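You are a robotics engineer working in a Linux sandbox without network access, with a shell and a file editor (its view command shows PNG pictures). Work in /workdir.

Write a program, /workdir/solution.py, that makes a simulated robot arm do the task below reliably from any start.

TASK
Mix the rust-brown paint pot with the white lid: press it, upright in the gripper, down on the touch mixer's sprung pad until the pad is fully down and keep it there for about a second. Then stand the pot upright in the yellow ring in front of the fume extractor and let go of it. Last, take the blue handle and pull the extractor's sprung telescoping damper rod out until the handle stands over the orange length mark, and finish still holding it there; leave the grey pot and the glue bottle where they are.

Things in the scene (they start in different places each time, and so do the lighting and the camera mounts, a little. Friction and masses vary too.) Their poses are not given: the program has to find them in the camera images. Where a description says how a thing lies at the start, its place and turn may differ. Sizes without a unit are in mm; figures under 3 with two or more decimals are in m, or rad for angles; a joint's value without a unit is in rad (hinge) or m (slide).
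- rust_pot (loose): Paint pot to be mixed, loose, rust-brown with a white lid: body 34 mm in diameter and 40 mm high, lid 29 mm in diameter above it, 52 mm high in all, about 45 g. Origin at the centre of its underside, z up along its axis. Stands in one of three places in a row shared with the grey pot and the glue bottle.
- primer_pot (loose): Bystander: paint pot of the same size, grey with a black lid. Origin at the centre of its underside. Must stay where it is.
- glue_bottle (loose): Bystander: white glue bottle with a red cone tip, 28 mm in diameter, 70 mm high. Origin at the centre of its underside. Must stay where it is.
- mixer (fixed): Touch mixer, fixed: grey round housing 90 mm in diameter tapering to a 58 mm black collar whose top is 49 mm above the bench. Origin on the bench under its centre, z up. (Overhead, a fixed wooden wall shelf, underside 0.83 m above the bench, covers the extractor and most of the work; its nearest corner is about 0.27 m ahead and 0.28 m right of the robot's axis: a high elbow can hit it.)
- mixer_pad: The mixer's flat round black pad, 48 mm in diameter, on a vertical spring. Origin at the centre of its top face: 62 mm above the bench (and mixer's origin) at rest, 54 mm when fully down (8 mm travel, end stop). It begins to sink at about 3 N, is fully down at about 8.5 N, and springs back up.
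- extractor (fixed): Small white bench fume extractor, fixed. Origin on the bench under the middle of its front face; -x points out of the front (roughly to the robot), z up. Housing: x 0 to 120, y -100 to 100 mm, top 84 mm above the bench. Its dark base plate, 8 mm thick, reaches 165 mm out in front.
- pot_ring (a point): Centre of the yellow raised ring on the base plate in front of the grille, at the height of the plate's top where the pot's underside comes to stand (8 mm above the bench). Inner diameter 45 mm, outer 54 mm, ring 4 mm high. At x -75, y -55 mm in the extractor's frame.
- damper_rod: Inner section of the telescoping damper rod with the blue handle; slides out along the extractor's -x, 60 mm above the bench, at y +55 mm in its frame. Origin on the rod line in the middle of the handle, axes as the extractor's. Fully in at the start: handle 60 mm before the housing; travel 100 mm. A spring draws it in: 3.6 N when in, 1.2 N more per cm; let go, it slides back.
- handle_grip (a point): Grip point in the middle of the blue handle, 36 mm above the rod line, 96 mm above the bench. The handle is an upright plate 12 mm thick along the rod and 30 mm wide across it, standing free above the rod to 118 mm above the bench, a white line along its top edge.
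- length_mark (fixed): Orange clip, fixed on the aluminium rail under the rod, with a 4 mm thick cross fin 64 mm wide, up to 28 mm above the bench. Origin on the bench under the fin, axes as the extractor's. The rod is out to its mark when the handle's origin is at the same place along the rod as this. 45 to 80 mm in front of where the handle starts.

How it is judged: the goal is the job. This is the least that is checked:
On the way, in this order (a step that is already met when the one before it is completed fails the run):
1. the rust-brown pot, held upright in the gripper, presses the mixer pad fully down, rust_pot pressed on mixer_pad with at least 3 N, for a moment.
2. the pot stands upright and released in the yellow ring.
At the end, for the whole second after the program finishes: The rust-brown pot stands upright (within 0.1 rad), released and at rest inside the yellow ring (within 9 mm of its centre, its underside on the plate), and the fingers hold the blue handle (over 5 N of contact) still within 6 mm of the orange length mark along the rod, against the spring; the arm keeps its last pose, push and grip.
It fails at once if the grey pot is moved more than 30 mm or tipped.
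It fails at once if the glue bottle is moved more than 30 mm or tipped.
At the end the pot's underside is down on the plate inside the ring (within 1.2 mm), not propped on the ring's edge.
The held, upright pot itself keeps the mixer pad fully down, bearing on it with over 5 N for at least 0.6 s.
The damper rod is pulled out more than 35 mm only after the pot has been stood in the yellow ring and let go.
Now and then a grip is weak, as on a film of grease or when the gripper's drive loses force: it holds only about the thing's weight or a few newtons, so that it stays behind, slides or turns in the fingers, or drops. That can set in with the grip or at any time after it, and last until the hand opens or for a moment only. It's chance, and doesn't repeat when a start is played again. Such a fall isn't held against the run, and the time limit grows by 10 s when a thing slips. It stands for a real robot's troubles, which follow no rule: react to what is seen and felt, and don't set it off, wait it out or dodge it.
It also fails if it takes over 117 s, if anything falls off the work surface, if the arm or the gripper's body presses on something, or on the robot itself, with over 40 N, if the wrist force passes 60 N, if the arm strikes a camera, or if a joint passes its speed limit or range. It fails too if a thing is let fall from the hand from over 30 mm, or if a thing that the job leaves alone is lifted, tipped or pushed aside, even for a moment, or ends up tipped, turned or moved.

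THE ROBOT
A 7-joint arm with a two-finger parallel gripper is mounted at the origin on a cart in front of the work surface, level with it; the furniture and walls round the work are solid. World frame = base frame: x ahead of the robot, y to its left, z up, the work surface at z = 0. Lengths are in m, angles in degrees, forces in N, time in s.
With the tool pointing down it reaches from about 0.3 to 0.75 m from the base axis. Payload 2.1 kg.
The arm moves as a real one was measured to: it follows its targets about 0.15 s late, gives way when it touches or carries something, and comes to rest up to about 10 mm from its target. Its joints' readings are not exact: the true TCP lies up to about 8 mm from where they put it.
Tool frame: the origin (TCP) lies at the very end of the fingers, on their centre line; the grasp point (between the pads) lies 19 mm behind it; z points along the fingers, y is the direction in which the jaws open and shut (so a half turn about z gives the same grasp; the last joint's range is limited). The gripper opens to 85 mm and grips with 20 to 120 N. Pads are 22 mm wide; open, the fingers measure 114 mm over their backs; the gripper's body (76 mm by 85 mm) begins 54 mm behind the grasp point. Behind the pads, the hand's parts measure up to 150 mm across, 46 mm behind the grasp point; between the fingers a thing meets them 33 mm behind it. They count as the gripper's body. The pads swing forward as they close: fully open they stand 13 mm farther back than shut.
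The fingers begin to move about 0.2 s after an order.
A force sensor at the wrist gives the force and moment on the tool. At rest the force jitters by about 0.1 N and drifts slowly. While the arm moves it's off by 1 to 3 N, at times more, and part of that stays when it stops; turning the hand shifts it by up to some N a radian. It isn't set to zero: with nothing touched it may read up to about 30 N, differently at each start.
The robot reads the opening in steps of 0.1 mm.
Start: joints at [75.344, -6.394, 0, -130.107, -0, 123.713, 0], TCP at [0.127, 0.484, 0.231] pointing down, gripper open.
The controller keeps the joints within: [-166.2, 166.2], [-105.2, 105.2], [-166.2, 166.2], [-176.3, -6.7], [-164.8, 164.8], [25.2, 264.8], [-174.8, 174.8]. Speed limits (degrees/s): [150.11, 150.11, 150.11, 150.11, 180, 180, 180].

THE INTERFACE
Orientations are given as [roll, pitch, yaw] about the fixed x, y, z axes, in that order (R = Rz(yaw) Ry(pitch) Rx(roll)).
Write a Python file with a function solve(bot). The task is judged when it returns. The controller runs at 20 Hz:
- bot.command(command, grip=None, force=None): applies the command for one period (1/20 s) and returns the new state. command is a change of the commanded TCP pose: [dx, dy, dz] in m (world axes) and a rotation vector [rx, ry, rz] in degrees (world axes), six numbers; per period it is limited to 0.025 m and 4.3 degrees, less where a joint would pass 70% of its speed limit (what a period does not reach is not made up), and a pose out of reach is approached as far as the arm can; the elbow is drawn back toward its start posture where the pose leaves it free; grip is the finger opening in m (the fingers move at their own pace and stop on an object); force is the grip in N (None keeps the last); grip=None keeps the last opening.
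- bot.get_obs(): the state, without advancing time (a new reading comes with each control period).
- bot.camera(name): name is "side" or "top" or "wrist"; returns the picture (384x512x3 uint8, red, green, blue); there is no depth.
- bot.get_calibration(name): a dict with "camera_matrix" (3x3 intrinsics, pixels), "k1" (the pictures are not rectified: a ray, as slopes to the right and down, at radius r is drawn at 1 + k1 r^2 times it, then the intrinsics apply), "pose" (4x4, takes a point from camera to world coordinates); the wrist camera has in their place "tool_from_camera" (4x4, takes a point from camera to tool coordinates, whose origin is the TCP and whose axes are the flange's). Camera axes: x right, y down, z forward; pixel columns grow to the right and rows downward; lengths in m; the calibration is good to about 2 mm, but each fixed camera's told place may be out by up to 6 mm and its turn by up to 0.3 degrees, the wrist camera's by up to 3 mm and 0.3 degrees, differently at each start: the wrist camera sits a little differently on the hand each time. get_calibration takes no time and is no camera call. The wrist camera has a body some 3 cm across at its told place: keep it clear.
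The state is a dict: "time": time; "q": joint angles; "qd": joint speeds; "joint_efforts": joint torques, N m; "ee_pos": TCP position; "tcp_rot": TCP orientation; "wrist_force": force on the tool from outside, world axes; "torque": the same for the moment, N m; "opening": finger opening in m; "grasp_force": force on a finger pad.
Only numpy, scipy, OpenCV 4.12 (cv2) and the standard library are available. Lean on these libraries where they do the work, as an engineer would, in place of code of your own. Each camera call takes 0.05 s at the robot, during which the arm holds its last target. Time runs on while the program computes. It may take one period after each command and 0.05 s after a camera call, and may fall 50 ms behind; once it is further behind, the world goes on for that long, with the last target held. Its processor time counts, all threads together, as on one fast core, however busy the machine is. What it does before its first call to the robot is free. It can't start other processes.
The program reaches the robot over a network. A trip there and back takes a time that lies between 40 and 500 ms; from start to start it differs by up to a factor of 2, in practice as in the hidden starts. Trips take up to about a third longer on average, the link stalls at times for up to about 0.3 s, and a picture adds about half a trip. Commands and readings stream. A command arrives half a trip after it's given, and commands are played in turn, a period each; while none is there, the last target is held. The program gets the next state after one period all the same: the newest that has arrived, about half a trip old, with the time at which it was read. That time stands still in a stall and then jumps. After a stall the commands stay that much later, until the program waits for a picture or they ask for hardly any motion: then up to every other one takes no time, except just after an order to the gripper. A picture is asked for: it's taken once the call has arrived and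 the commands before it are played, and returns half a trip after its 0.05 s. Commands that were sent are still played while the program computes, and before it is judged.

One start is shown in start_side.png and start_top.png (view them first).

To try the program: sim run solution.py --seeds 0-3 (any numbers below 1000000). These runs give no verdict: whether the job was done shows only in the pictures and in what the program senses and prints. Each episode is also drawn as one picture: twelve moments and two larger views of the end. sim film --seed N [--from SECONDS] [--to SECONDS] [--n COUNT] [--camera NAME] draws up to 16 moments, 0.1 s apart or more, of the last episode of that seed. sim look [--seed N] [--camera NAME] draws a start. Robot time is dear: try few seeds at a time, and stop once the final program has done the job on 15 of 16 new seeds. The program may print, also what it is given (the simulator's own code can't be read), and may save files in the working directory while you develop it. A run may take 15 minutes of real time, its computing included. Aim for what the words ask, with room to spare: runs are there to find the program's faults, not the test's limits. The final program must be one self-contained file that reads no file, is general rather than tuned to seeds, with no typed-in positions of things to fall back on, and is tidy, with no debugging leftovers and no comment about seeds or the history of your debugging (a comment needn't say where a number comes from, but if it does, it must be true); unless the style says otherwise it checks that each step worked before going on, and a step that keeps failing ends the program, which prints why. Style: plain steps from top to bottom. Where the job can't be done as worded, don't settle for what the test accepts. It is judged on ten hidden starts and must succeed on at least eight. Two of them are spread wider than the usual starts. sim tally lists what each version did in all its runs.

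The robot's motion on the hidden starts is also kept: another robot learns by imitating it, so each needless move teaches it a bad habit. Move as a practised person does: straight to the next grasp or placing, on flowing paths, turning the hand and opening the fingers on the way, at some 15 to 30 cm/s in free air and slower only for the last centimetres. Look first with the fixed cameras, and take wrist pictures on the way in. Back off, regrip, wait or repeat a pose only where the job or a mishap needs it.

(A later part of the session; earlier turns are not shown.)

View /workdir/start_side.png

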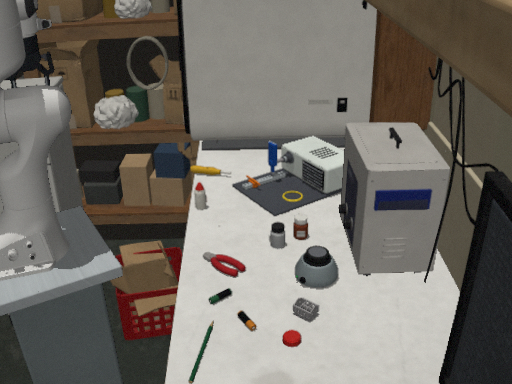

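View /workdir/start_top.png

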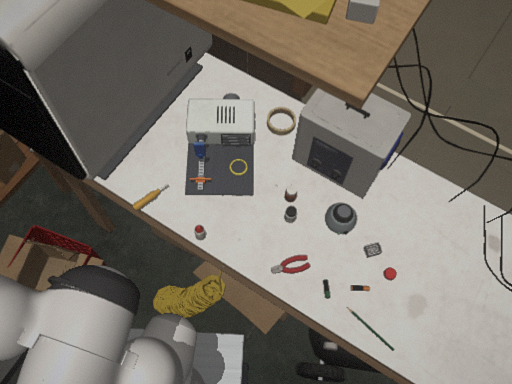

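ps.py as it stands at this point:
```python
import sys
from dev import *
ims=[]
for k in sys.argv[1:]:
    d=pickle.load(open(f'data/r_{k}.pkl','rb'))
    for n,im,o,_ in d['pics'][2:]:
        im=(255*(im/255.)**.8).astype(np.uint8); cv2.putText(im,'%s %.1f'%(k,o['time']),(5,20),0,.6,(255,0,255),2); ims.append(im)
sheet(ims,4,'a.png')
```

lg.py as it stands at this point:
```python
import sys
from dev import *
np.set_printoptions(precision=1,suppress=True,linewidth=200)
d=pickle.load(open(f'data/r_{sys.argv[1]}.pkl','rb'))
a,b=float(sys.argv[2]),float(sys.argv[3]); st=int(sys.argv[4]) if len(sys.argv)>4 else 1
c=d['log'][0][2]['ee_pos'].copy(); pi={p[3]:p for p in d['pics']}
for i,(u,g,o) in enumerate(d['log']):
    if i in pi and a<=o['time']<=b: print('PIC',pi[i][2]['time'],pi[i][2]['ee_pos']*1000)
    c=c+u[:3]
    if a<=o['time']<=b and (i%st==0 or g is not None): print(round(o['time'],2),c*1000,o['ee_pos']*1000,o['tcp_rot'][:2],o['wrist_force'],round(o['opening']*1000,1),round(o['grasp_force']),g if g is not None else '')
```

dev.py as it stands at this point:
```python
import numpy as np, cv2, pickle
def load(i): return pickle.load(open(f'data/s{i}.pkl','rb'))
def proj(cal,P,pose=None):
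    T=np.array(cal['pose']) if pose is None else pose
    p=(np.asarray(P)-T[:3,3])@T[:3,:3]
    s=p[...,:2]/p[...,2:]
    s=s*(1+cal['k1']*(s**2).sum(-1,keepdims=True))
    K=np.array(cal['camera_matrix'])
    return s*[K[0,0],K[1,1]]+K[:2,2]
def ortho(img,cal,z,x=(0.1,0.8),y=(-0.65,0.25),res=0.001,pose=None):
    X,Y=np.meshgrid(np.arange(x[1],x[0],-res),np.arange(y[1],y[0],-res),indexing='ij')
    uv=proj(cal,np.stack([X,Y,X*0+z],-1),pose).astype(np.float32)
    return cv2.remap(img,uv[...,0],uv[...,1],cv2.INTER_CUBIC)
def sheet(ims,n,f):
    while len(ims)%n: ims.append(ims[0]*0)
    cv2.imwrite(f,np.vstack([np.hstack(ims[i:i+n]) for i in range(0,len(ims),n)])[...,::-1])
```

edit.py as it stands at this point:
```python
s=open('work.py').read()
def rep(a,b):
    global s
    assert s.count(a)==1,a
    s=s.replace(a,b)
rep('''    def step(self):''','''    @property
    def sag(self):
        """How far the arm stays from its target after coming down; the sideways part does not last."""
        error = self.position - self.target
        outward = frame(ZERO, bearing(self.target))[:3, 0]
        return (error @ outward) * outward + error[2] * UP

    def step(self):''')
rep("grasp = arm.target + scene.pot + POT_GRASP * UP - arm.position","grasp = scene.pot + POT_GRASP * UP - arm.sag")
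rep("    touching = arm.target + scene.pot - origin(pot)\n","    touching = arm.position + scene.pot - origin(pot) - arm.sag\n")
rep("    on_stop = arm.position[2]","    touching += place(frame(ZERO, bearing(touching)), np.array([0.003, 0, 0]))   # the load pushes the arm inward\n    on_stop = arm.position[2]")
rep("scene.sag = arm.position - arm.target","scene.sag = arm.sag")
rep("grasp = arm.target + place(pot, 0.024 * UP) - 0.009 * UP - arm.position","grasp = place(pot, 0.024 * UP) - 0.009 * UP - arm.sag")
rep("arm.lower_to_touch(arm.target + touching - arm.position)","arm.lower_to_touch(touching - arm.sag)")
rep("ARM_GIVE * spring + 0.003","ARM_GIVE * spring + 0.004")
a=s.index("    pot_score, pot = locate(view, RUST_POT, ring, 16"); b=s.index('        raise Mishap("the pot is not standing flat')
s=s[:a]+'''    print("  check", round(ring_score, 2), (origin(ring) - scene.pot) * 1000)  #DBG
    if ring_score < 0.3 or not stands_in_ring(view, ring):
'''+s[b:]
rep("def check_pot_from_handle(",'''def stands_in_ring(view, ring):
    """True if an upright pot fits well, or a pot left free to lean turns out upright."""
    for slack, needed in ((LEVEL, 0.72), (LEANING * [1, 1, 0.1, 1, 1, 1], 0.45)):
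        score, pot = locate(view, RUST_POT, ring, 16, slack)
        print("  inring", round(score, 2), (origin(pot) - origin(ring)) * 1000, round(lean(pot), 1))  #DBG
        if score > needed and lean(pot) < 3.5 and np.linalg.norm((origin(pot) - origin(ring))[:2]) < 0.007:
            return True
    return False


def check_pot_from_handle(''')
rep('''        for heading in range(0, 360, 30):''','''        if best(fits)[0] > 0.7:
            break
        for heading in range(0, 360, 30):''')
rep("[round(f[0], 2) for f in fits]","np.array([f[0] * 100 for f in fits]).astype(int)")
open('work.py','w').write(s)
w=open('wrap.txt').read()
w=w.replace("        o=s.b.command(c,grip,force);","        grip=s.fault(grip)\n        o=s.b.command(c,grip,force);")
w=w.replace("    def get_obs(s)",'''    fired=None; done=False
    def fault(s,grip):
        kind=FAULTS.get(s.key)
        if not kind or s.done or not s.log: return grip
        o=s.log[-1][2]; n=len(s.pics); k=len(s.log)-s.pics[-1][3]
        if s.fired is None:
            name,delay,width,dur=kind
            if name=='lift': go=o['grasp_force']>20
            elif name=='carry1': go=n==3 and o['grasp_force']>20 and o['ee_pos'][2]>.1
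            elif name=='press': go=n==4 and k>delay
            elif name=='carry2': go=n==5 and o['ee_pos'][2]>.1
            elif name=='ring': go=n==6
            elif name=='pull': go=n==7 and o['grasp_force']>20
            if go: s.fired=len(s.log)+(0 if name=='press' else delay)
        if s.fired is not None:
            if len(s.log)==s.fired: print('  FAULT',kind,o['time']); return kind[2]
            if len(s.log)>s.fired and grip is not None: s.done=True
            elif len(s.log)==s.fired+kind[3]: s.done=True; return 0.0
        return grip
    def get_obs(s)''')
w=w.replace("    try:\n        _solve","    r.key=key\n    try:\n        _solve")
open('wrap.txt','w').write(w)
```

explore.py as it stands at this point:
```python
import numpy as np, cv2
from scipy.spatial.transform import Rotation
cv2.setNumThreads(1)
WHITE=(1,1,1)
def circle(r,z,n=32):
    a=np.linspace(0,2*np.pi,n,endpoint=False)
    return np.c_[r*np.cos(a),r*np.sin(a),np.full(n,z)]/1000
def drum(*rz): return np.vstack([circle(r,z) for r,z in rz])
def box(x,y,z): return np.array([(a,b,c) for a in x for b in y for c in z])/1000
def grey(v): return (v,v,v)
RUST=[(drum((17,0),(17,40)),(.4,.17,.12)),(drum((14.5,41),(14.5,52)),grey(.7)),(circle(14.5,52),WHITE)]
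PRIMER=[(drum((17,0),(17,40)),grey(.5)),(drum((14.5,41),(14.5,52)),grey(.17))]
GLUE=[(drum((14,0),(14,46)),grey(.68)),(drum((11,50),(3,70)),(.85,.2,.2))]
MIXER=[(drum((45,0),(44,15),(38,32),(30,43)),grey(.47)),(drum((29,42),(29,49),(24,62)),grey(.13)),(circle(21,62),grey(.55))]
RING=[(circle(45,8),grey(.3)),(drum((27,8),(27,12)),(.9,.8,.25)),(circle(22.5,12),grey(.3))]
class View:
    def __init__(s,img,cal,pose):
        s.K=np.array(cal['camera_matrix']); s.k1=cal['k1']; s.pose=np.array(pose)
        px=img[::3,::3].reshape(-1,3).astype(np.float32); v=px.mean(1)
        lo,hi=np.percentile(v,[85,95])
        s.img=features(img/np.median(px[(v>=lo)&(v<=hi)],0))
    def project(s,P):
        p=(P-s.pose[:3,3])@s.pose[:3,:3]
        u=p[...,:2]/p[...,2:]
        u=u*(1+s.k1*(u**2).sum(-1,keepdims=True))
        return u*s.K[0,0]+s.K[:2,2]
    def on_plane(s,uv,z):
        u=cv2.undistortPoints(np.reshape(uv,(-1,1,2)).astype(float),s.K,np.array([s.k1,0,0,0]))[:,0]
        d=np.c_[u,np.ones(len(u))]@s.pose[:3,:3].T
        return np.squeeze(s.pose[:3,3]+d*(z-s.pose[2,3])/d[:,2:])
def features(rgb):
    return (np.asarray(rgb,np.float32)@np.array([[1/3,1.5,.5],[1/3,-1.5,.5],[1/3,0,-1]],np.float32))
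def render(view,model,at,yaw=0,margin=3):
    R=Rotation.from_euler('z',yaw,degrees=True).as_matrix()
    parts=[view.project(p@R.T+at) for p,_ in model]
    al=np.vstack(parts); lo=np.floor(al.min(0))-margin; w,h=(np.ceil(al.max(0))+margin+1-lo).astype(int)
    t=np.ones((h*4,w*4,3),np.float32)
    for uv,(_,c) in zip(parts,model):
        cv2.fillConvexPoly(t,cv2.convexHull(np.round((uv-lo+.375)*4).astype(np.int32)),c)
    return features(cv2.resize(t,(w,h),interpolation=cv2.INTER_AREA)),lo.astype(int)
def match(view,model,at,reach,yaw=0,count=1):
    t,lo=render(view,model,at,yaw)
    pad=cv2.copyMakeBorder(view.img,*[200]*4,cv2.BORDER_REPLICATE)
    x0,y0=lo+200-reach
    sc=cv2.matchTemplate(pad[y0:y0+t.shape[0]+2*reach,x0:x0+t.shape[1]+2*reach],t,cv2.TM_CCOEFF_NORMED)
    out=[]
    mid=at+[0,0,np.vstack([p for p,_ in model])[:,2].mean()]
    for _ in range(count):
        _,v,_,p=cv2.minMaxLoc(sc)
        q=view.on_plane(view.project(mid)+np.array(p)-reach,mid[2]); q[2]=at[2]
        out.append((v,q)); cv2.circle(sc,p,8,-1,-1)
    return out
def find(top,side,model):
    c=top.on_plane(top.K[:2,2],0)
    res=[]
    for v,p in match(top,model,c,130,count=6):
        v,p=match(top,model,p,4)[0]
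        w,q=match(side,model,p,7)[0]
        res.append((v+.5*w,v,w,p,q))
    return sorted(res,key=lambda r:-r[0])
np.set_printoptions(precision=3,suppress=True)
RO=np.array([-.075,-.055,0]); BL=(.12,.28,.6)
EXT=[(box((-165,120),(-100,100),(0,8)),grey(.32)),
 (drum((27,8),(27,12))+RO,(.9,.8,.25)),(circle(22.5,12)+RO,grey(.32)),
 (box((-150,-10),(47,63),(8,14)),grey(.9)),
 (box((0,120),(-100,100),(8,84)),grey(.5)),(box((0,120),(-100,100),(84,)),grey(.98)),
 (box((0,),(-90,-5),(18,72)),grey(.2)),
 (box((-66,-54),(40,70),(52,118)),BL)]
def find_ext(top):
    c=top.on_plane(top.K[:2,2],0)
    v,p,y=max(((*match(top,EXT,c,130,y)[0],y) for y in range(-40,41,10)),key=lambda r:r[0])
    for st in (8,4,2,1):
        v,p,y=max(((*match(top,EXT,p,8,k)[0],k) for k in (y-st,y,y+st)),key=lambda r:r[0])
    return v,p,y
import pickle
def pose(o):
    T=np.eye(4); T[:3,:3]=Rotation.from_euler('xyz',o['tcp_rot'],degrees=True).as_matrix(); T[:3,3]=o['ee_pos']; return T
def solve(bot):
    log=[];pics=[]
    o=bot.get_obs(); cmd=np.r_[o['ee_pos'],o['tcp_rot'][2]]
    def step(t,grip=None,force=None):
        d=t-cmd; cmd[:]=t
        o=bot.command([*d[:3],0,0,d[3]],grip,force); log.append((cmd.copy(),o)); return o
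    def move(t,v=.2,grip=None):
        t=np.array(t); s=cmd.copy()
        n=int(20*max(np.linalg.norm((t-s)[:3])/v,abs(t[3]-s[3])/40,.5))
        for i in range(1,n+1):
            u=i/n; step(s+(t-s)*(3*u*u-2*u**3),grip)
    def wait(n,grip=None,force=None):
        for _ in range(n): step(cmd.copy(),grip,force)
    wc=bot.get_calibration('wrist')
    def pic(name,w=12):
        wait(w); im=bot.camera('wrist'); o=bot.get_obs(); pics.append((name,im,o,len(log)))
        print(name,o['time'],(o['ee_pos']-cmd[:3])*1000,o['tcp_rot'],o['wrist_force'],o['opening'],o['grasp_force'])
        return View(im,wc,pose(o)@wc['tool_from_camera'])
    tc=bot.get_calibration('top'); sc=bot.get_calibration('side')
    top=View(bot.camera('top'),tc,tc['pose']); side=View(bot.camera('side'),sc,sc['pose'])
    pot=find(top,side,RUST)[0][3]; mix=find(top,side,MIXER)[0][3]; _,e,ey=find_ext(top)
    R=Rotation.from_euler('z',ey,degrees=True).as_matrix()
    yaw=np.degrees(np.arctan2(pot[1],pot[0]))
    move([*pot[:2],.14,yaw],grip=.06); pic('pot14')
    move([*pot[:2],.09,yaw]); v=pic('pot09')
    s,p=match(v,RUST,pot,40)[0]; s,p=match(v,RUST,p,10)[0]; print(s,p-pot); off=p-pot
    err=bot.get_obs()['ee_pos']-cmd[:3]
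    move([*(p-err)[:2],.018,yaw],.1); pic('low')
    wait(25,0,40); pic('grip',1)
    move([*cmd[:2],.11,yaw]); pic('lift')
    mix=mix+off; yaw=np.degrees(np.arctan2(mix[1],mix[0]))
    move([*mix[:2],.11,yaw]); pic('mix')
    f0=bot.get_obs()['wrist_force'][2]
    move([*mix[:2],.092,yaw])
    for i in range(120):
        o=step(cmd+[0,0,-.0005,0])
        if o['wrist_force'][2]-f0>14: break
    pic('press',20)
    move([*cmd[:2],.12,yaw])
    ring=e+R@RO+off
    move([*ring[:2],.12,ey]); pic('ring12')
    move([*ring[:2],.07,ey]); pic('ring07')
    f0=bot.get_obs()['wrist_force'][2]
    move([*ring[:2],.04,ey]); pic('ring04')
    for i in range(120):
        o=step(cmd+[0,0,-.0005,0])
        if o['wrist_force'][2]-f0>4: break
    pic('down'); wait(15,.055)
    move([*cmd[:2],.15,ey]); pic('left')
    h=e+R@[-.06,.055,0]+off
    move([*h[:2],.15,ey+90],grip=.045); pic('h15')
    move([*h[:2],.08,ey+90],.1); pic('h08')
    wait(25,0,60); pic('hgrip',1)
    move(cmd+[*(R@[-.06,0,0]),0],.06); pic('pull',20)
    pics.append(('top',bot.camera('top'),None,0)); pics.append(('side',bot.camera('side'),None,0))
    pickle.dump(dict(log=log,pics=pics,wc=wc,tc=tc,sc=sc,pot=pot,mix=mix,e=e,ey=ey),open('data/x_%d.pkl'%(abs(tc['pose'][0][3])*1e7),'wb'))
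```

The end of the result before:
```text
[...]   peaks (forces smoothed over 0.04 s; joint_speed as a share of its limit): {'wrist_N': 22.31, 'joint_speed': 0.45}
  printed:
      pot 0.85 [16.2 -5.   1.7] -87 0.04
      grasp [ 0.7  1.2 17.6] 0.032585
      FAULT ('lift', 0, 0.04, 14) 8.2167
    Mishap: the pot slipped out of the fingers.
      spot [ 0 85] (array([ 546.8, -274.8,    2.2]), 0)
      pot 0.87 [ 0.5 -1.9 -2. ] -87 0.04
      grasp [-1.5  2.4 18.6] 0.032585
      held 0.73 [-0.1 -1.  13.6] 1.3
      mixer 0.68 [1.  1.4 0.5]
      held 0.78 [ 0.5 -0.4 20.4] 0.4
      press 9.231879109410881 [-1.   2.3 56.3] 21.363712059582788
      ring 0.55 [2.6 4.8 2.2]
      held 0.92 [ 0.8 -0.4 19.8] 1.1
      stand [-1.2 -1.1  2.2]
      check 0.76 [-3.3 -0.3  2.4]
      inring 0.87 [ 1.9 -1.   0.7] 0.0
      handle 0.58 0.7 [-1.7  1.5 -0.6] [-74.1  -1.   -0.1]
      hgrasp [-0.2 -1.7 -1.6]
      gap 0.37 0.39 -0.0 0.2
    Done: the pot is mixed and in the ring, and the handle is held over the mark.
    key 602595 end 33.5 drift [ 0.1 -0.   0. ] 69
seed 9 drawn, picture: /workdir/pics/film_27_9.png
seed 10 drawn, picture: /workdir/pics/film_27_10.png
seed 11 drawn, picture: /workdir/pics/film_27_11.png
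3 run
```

```bash
cd /workdir; ls data | grep r_; sim film --seed 4 --from 14 --to 44 --n 16 --camera side; python3 ps.py 355966 635761
```

View /workdir/pics/film_27_9.png

View /workdir/a.png

```text
r_355966.pkl
r_362645.pkl
r_364667.pkl
r_375629.pkl
r_377867.pkl
r_485657.pkl
r_515148.pkl
r_533974.pkl
r_602595.pkl
r_611775.pkl
r_623058.pkl
picture: /workdir/pics/part_0_4.png
Traceback (most recent call last):
  File "/workdir/ps.py", line 5, in <module>
    d=pickle.load(open(f'data/r_{k}.pkl','rb'))
                  ~~~~^^^^^^^^^^^^^^^^^^^^^^^^
FileNotFoundError: [Errno 2] No such file or directory: 'data/r_635761.pkl'
```

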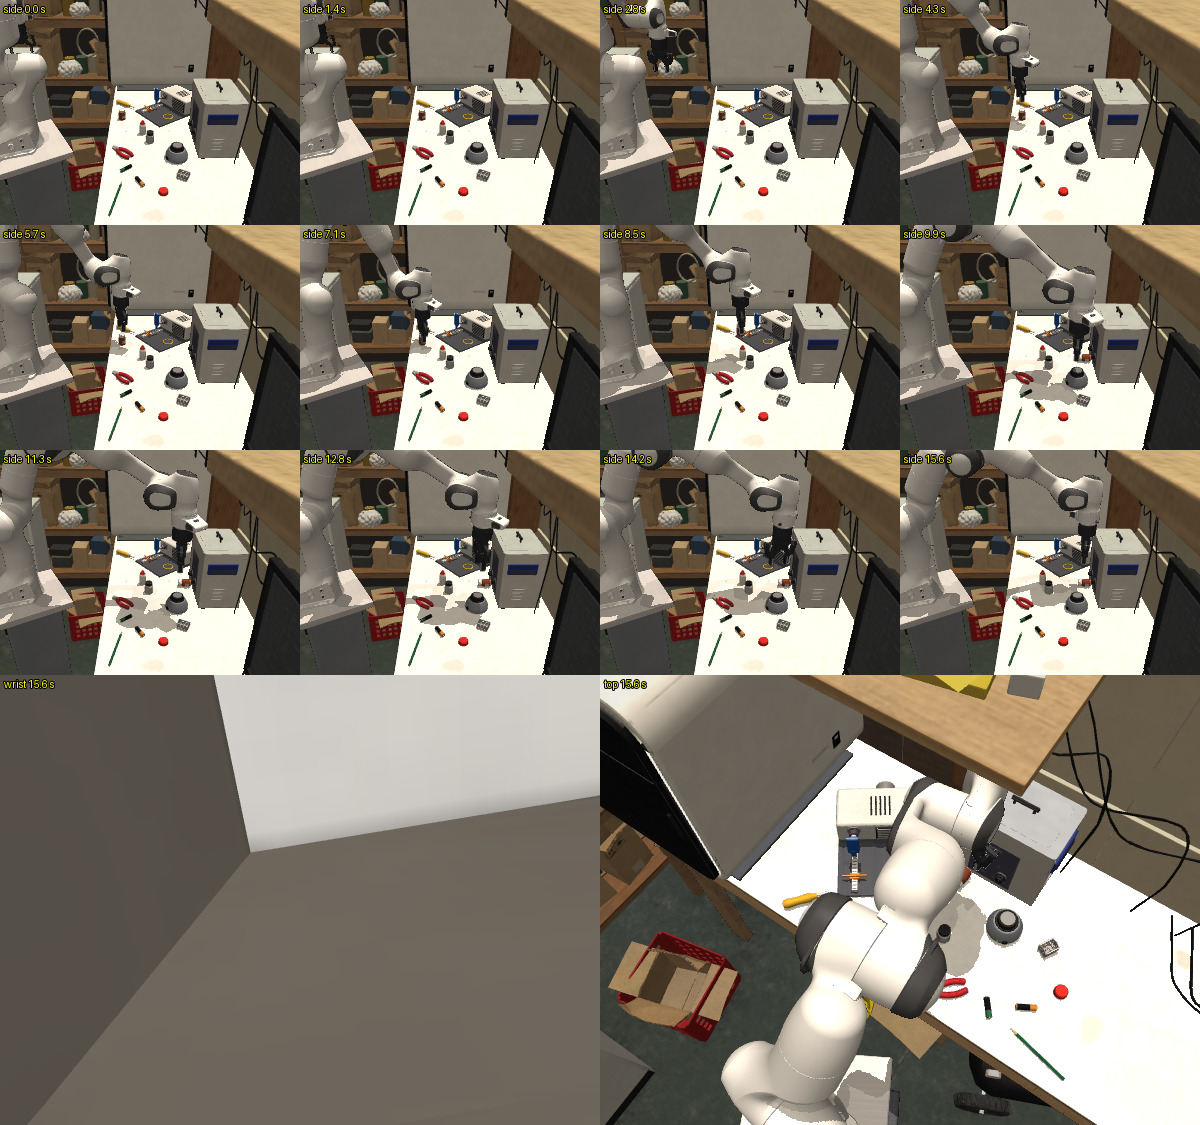

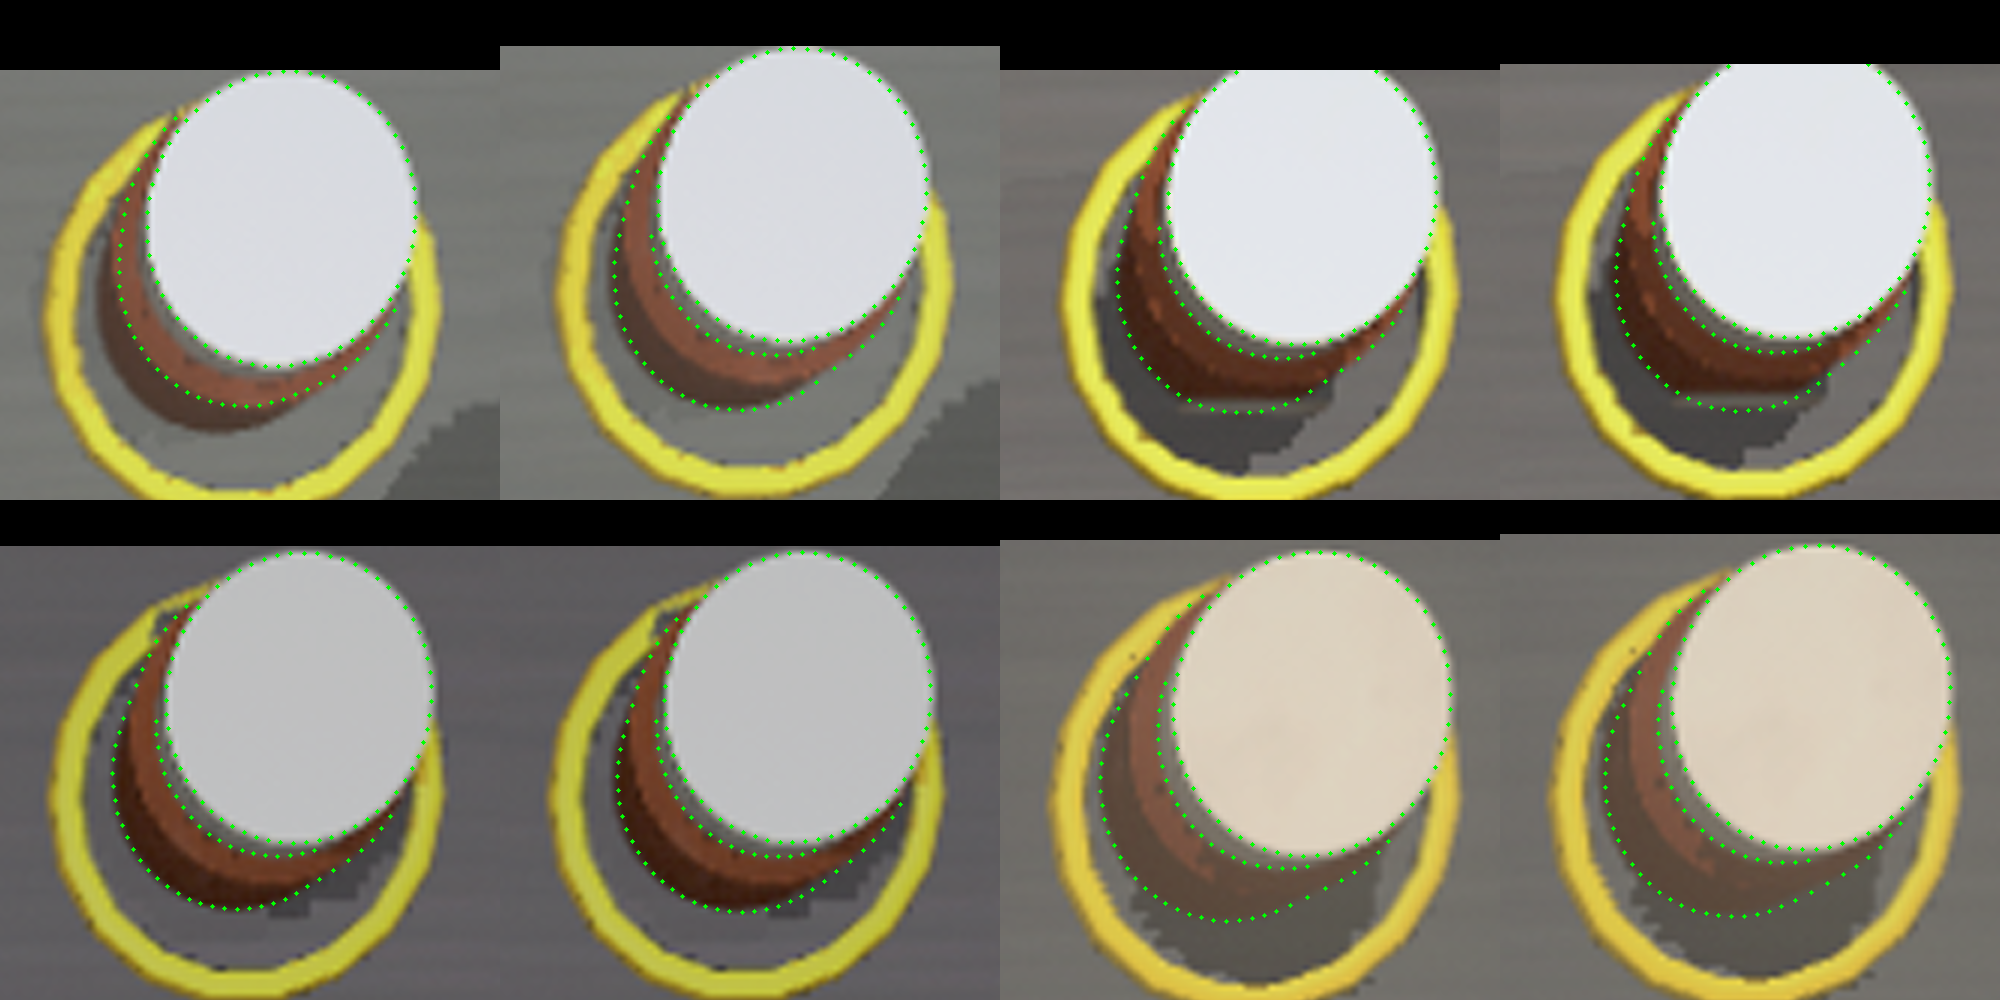

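View /workdir/pics/part_0_4.png

```bash
cd /workdir; python3 lg.py 602595 17.5 21.5 1 | cut -c1-140; sim tally
```

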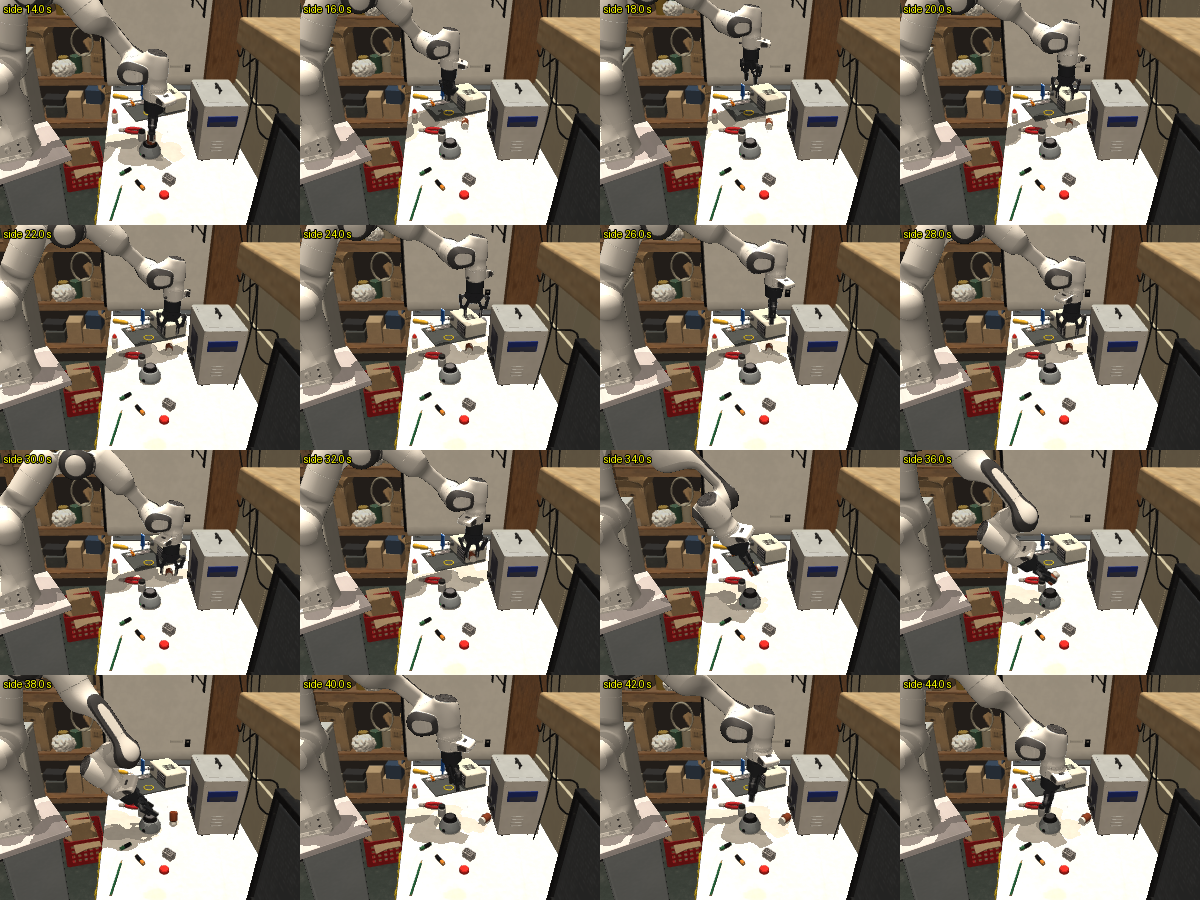

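```text
17.59 [ 500.4 -356.9  141.6] [ 540.1 -306.1  122.6] [-179.5   -0.5] [-5.5  5.1 -4.3] 32.6 50 
17.63 [ 497.1 -361.9  139. ] [ 536.8 -311.3  123.6] [-179.5   -0.5] [-5.1  4.1 -4.7] 32.6 50 
17.63 [ 494.1 -366.5  135.5] [ 536.8 -311.3  123.6] [-179.5   -0.5] [-5.1  4.1 -4.7] 32.6 50 
17.63 [ 491.5 -370.4  131.7] [ 536.8 -311.3  123.6] [-179.5   -0.5] [-5.1  4.1 -4.7] 32.6 50 
17.63 [ 489.5 -373.4  127.7] [ 536.8 -311.3  123.6] [-179.5   -0.5] [-5.1  4.1 -4.7] 32.6 50 
17.63 [ 488.2 -375.4  123.7] [ 536.8 -311.3  123.6] [-179.5   -0.5] [-5.1  4.1 -4.7] 32.6 50 
17.89 [ 487.5 -376.5  119.7] [ 518.7 -338.6  133.6] [-179.6   -0.6] [-6.4  4.2 -3.6] 32.6 50 
17.94 [ 487.2 -376.9  116.1] [ 515.3 -343.4  136. ] [-179.6   -0.7] [-6.8  4.5 -3.6] 32.6 50 
17.98 [ 487.1 -377.   113. ] [ 512.7 -346.9  137.6] [-179.6   -0.7] [-6.7  3.3 -4.4] 32.6 50 
18.03 [ 487.1 -377.   110.6] [ 510.4 -349.8  138.9] [-179.5   -0.7] [-6.9  3.  -4.2] 32.6 50 
18.08 [ 487.1 -377.   109. ] [ 509.5 -351.   139.5] [-179.5   -0.7] [-7.1  3.6 -4.3] 32.6 50 
18.1 [ 487.1 -377.   108.1] [ 509.5 -350.9  139.4] [-179.5   -0.7] [-7.1  3.6 -4.6] 32.6 50 
18.15 [ 487.1 -377.   107.7] [ 509.9 -350.1  139.4] [-179.5   -0.6] [-6.6  4.2 -5.1] 32.6 50 
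18.2 [ 487.1 -377.   107.7] [ 510.  -349.8  139.4] [-179.5   -0.6] [-5.5  5.8 -5.3] 32.6 50 
18.27 [ 487.1 -377.   107.7] [ 508.3 -352.   139.3] [-179.6   -0.6] [-5.1  5.9 -4.9] 32.6 50 
18.32 [ 487.1 -377.   107.7] [ 505.  -355.8  138.8] [-179.7   -0.6] [-5.7  5.4 -4.8] 32.6 50 
18.37 [ 487.1 -377.   107.7] [ 500.2 -360.5  137.5] [-179.7   -0.4] [-5.6  4.7 -4.4] 32.6 50 
PIC 19.1667 [ 483.6 -373.   106.9]
19.33 [ 487.1 -377.   107.6] [ 483.7 -373.   106.9] [-179.6    1.1] [-6.2  4.6 -4.6] 32.2 50 
19.38 [ 487.2 -377.1  107.3] [ 483.7 -373.   106.9] [-179.6    1.1] [-6.2  4.6 -4.8] 32.2 50 
19.43 [ 487.5 -377.3  106.5] [ 483.7 -373.1  106.9] [-179.6    1.1] [-6.1  4.6 -4.7] 32.2 50 
19.48 [ 488.  -377.6  105.1] [ 483.7 -373.   106.9] [-179.6    1.1] [-6.2  4.6 -4.8] 32.2 50 
19.56 [ 488.7 -378.1  103. ] [ 483.7 -373.1  106.9] [-179.6    1.1] [-6.2  4.5 -4.7] 32.2 50 
19.61 [ 489.6 -378.7  100.2] [ 483.7 -373.   107. ] [-179.6    1.1] [-6.2  4.5 -4.7] 32.2 50 
19.67 [ 490.7 -379.4   97. ] [ 483.7 -373.   106.9] [-179.6    1.1] [-6.1  4.6 -4.7] 32.2 50 
19.72 [ 491.7 -380.1   93.7] [ 483.7 -373.   106.9] [-179.6    1.1] [-6.2  4.5 -4.8] 32.2 50 
19.77 [ 492.7 -380.7   90.4] [ 483.7 -373.   106.9] [-179.6    1.1] [-6.1  4.6 -4.7] 32.2 50 
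19.8 [ 493.4 -381.1   87.2] [ 483.7 -373.   106.9] [-179.6    1.1] [-6.1  4.5 -4.9] 32.2 50 
19.85 [ 493.8 -381.5   84.3] [ 483.7 -373.   106.9] [-179.6    1.1] [-6.2  4.5 -4.8] 32.2 50 
19.9 [ 494.1 -381.6   81.5] [ 483.7 -373.   106.9] [-179.6    1.1] [-6.1  4.5 -4.7] 32.2 50 
19.95 [ 494.2 -381.7   78.8] [ 483.7 -372.9  106.9] [-179.6    1.1] [-6.1  4.5 -4.7] 32.2 50 
20.02 [ 494.2 -381.7   76.2] [ 483.8 -372.9  106.7] [-179.6    1.1] [-6.2  4.6 -4.4] 32.2 50 
20.03 [ 494.2 -381.7   73.6] [ 483.8 -372.9  106.5] [-179.6    1.1] [-6.2  4.4 -4.5] 32.2 50 
20.12 [ 494.2 -381.7   71. ] [ 484.3 -373.   104.4] [-179.6    1.1] [-5.8  4.6 -4.3] 32.2 50 
20.17 [ 494.2 -381.7   68.4] [ 484.6 -373.   101.9] [-179.6    1.1] [-5.9  4.5 -4.5] 32.2 50 
20.22 [ 494.2 -381.7   65.9] [ 485.  -373.1   98.6] [-179.6    1.1] [-5.8  4.9 -4. ] 32.2 50 
20.27 [ 494.2 -381.7   63.3] [ 485.5 -373.2   93.9] [-179.6    1.1] [-6.2  4.7 -4. ] 32.2 50 
20.32 [ 494.2 -381.7   61. ] [ 486.  -373.4   89.8] [-179.6    1.1] [-6.2  4.4 -4.6] 32.2 50 
20.34 [ 494.2 -381.7   59. ] [ 486.2 -373.5   88.5] [-179.6    1.1] [-6.3  4.6 -4.7] 32.2 50 
20.42 [ 494.2 -381.7   57.4] [ 486.7 -373.7   83.9] [-179.5    1.2] [-7.7  4.9 -0.4] 32.2 50 
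20.43 [ 494.2 -381.7   56.4] [ 486.7 -373.7   83.5] [-179.5    1.2] [-8.   4.9 -0.3] 32.2 50 
20.48 [ 494.2 -381.7   55.8] [ 486.7 -373.7   82.1] [-179.5    1.3] [-8.5  5.5  1.1] 32.2 50 
20.52 [ 494.2 -381.7   55.6] [ 486.7 -373.7   81.4] [-179.5    1.4] [-8.6  5.4  1.7] 32.2 50 
20.62 [ 494.2 -381.7   55.5] [ 486.7 -373.7   80.2] [-179.5    1.4] [-8.7  5.2  3.1] 32.2 51 
20.68 [ 494.2 -381.7   55.5] [ 486.7 -373.7   79.2] [-179.5    1.4] [-10.7   7.9  16.1] 32.2 52 
PIC 21.2917 [ 486.8 -373.7   79. ]
21.43 [ 494.2 -381.7   55.5] [ 486.8 -373.7   79. ] [-179.5    1.4] [-12.1   8.8  17. ] 32.2 52 
21.48 [ 494.2 -381.7   55.5] [ 486.8 -373.7   79. ] [-179.5    1.4] [-12.1   8.7  16.9] 32.2 52 
version 1, probe.py: 12 runs, on seeds 0-11; peak wrist force 0 N, highest fall 0 mm, largest shift of a thing to be left alone 0 mm
version 2, explore.py: 2 runs, on seeds 9-10; peak wrist force 21 N, highest fall 0 mm, largest shift of a thing to be left alone 0 mm
version 3, devrun.py: 4 runs, on seeds 0-3; peak wrist force 24 N, highest fall 0 mm, largest shift of a thing to be left alone 0 mm
version 4, devrun.py: 5 runs, on seeds 4-8; peak wrist force 24 N, highest fall 0 mm, largest shift of a thing to be left alone 0 mm
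version 5, devrun.py: 4 runs, on seeds 4,9-11; peak wrist force 41 N, highest fall 50 mm, largest shift of a thing to be left alone 6 mm
The program as it stands hasn't run.
```

```bash
cd /workdir; python3 - <<'E'
w=open('wrap.txt').read()
w=w.replace("len(s.log))); return im","len(s.log))); s.save(); return im")
w=w.replace("    def get_obs(s)","""    def save(s):
        if SAVE: pickle.dump(dict(log=s.log,pics=s.pics,cal={n:s.b.get_calibration(n) for n in('top','side','wrist')}),open(f'data/r_{s.key}.pkl','wb'))
    def get_obs(s)""").replace("import pickle","import pickle\nSAVE=True")
open('wrap.txt','w').write(w)
E
(cat work.py; cat <<'E'
def solve(bot):
    scene=survey(bot); arm=Arm(bot); pick_pot(arm,scene); arm.rise(.11)
    spot=np.array([.56,-.22,0])
    arm.go(spot+.11*UP,TRAVEL,-20); arm.go(spot+.1*UP,TRAVEL,tilt=-45); arm.go(spot+.04*UP,NEAR); arm.stop(6); arm.release(.07); arm.stop()
    arm.go(spot+[-.02,0,.12],NEAR); arm.go(spot+.18*UP,NEAR,tilt=0)
    v=arm.look(); px=rust_spots(v); pts=[v.on_plane(p,.02) for p in px]; p=min(pts,key=lambda p:np.linalg.norm(p-spot)); print(p)
    if p[0]>.63 or p[1]<-.3: return
    for y in (-90,-45,0,45):
        arm.go(at_height(p,.11),NEAR,y); arm.look()
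E
cat wrap.txt; echo "FAULTS={}") > lay.py; sim run lay.py --seeds 6,9; python3 - <<'E'
from dev import *
ims=[]
for k in('533974','635761'):
    d=pickle.load(open(f'data/r_{k}.pkl','rb'))
    for n,im,o,_ in d['pics'][3:8]: ims.append(cv2.resize(im[90:290,190:390],None,fx=2,fy=2,interpolation=cv2.INTER_CUBIC))
sheet(ims,5,'a.png')
E
```

View /workdir/a.png

```text
seed 6: ran (25.12 s, 0.38 s of it while the program computed)
  peaks (forces smoothed over 0.04 s; joint_speed as a share of its limit): {'wrist_N': 4.71, 'joint_speed': 0.7}
  printed:
      pot 0.85 [ 3.8 -1.8  4.4] -38 0.045
      grasp [-1.   2.6 17.8] 0.032452
    [ 0.5 -0.2  0. ]
    key 533974 end 21.7 drift [-0.   0.6 -0.4] 0
seed 9: ran (23.94 s, 0.31 s of it while the program computed)
  peaks (forces smoothed over 0.04 s; joint_speed as a share of its limit): {'wrist_N': 5.05, 'joint_speed': 0.72}
  printed:
      pot 0.73 [-0.4 -1.4  2.7] -13 0.107
      grasp [ 0.1 -0.  16.6] 0.032452
    [ 0.5 -0.2  0. ]
    key 635761 end 20.5 drift [-0.5 -1.  -0.2] 0
seed 6 drawn, picture: /workdir/pics/film_29_6.png
seed 9 drawn, picture: /workdir/pics/film_29_9.png
2 run
```

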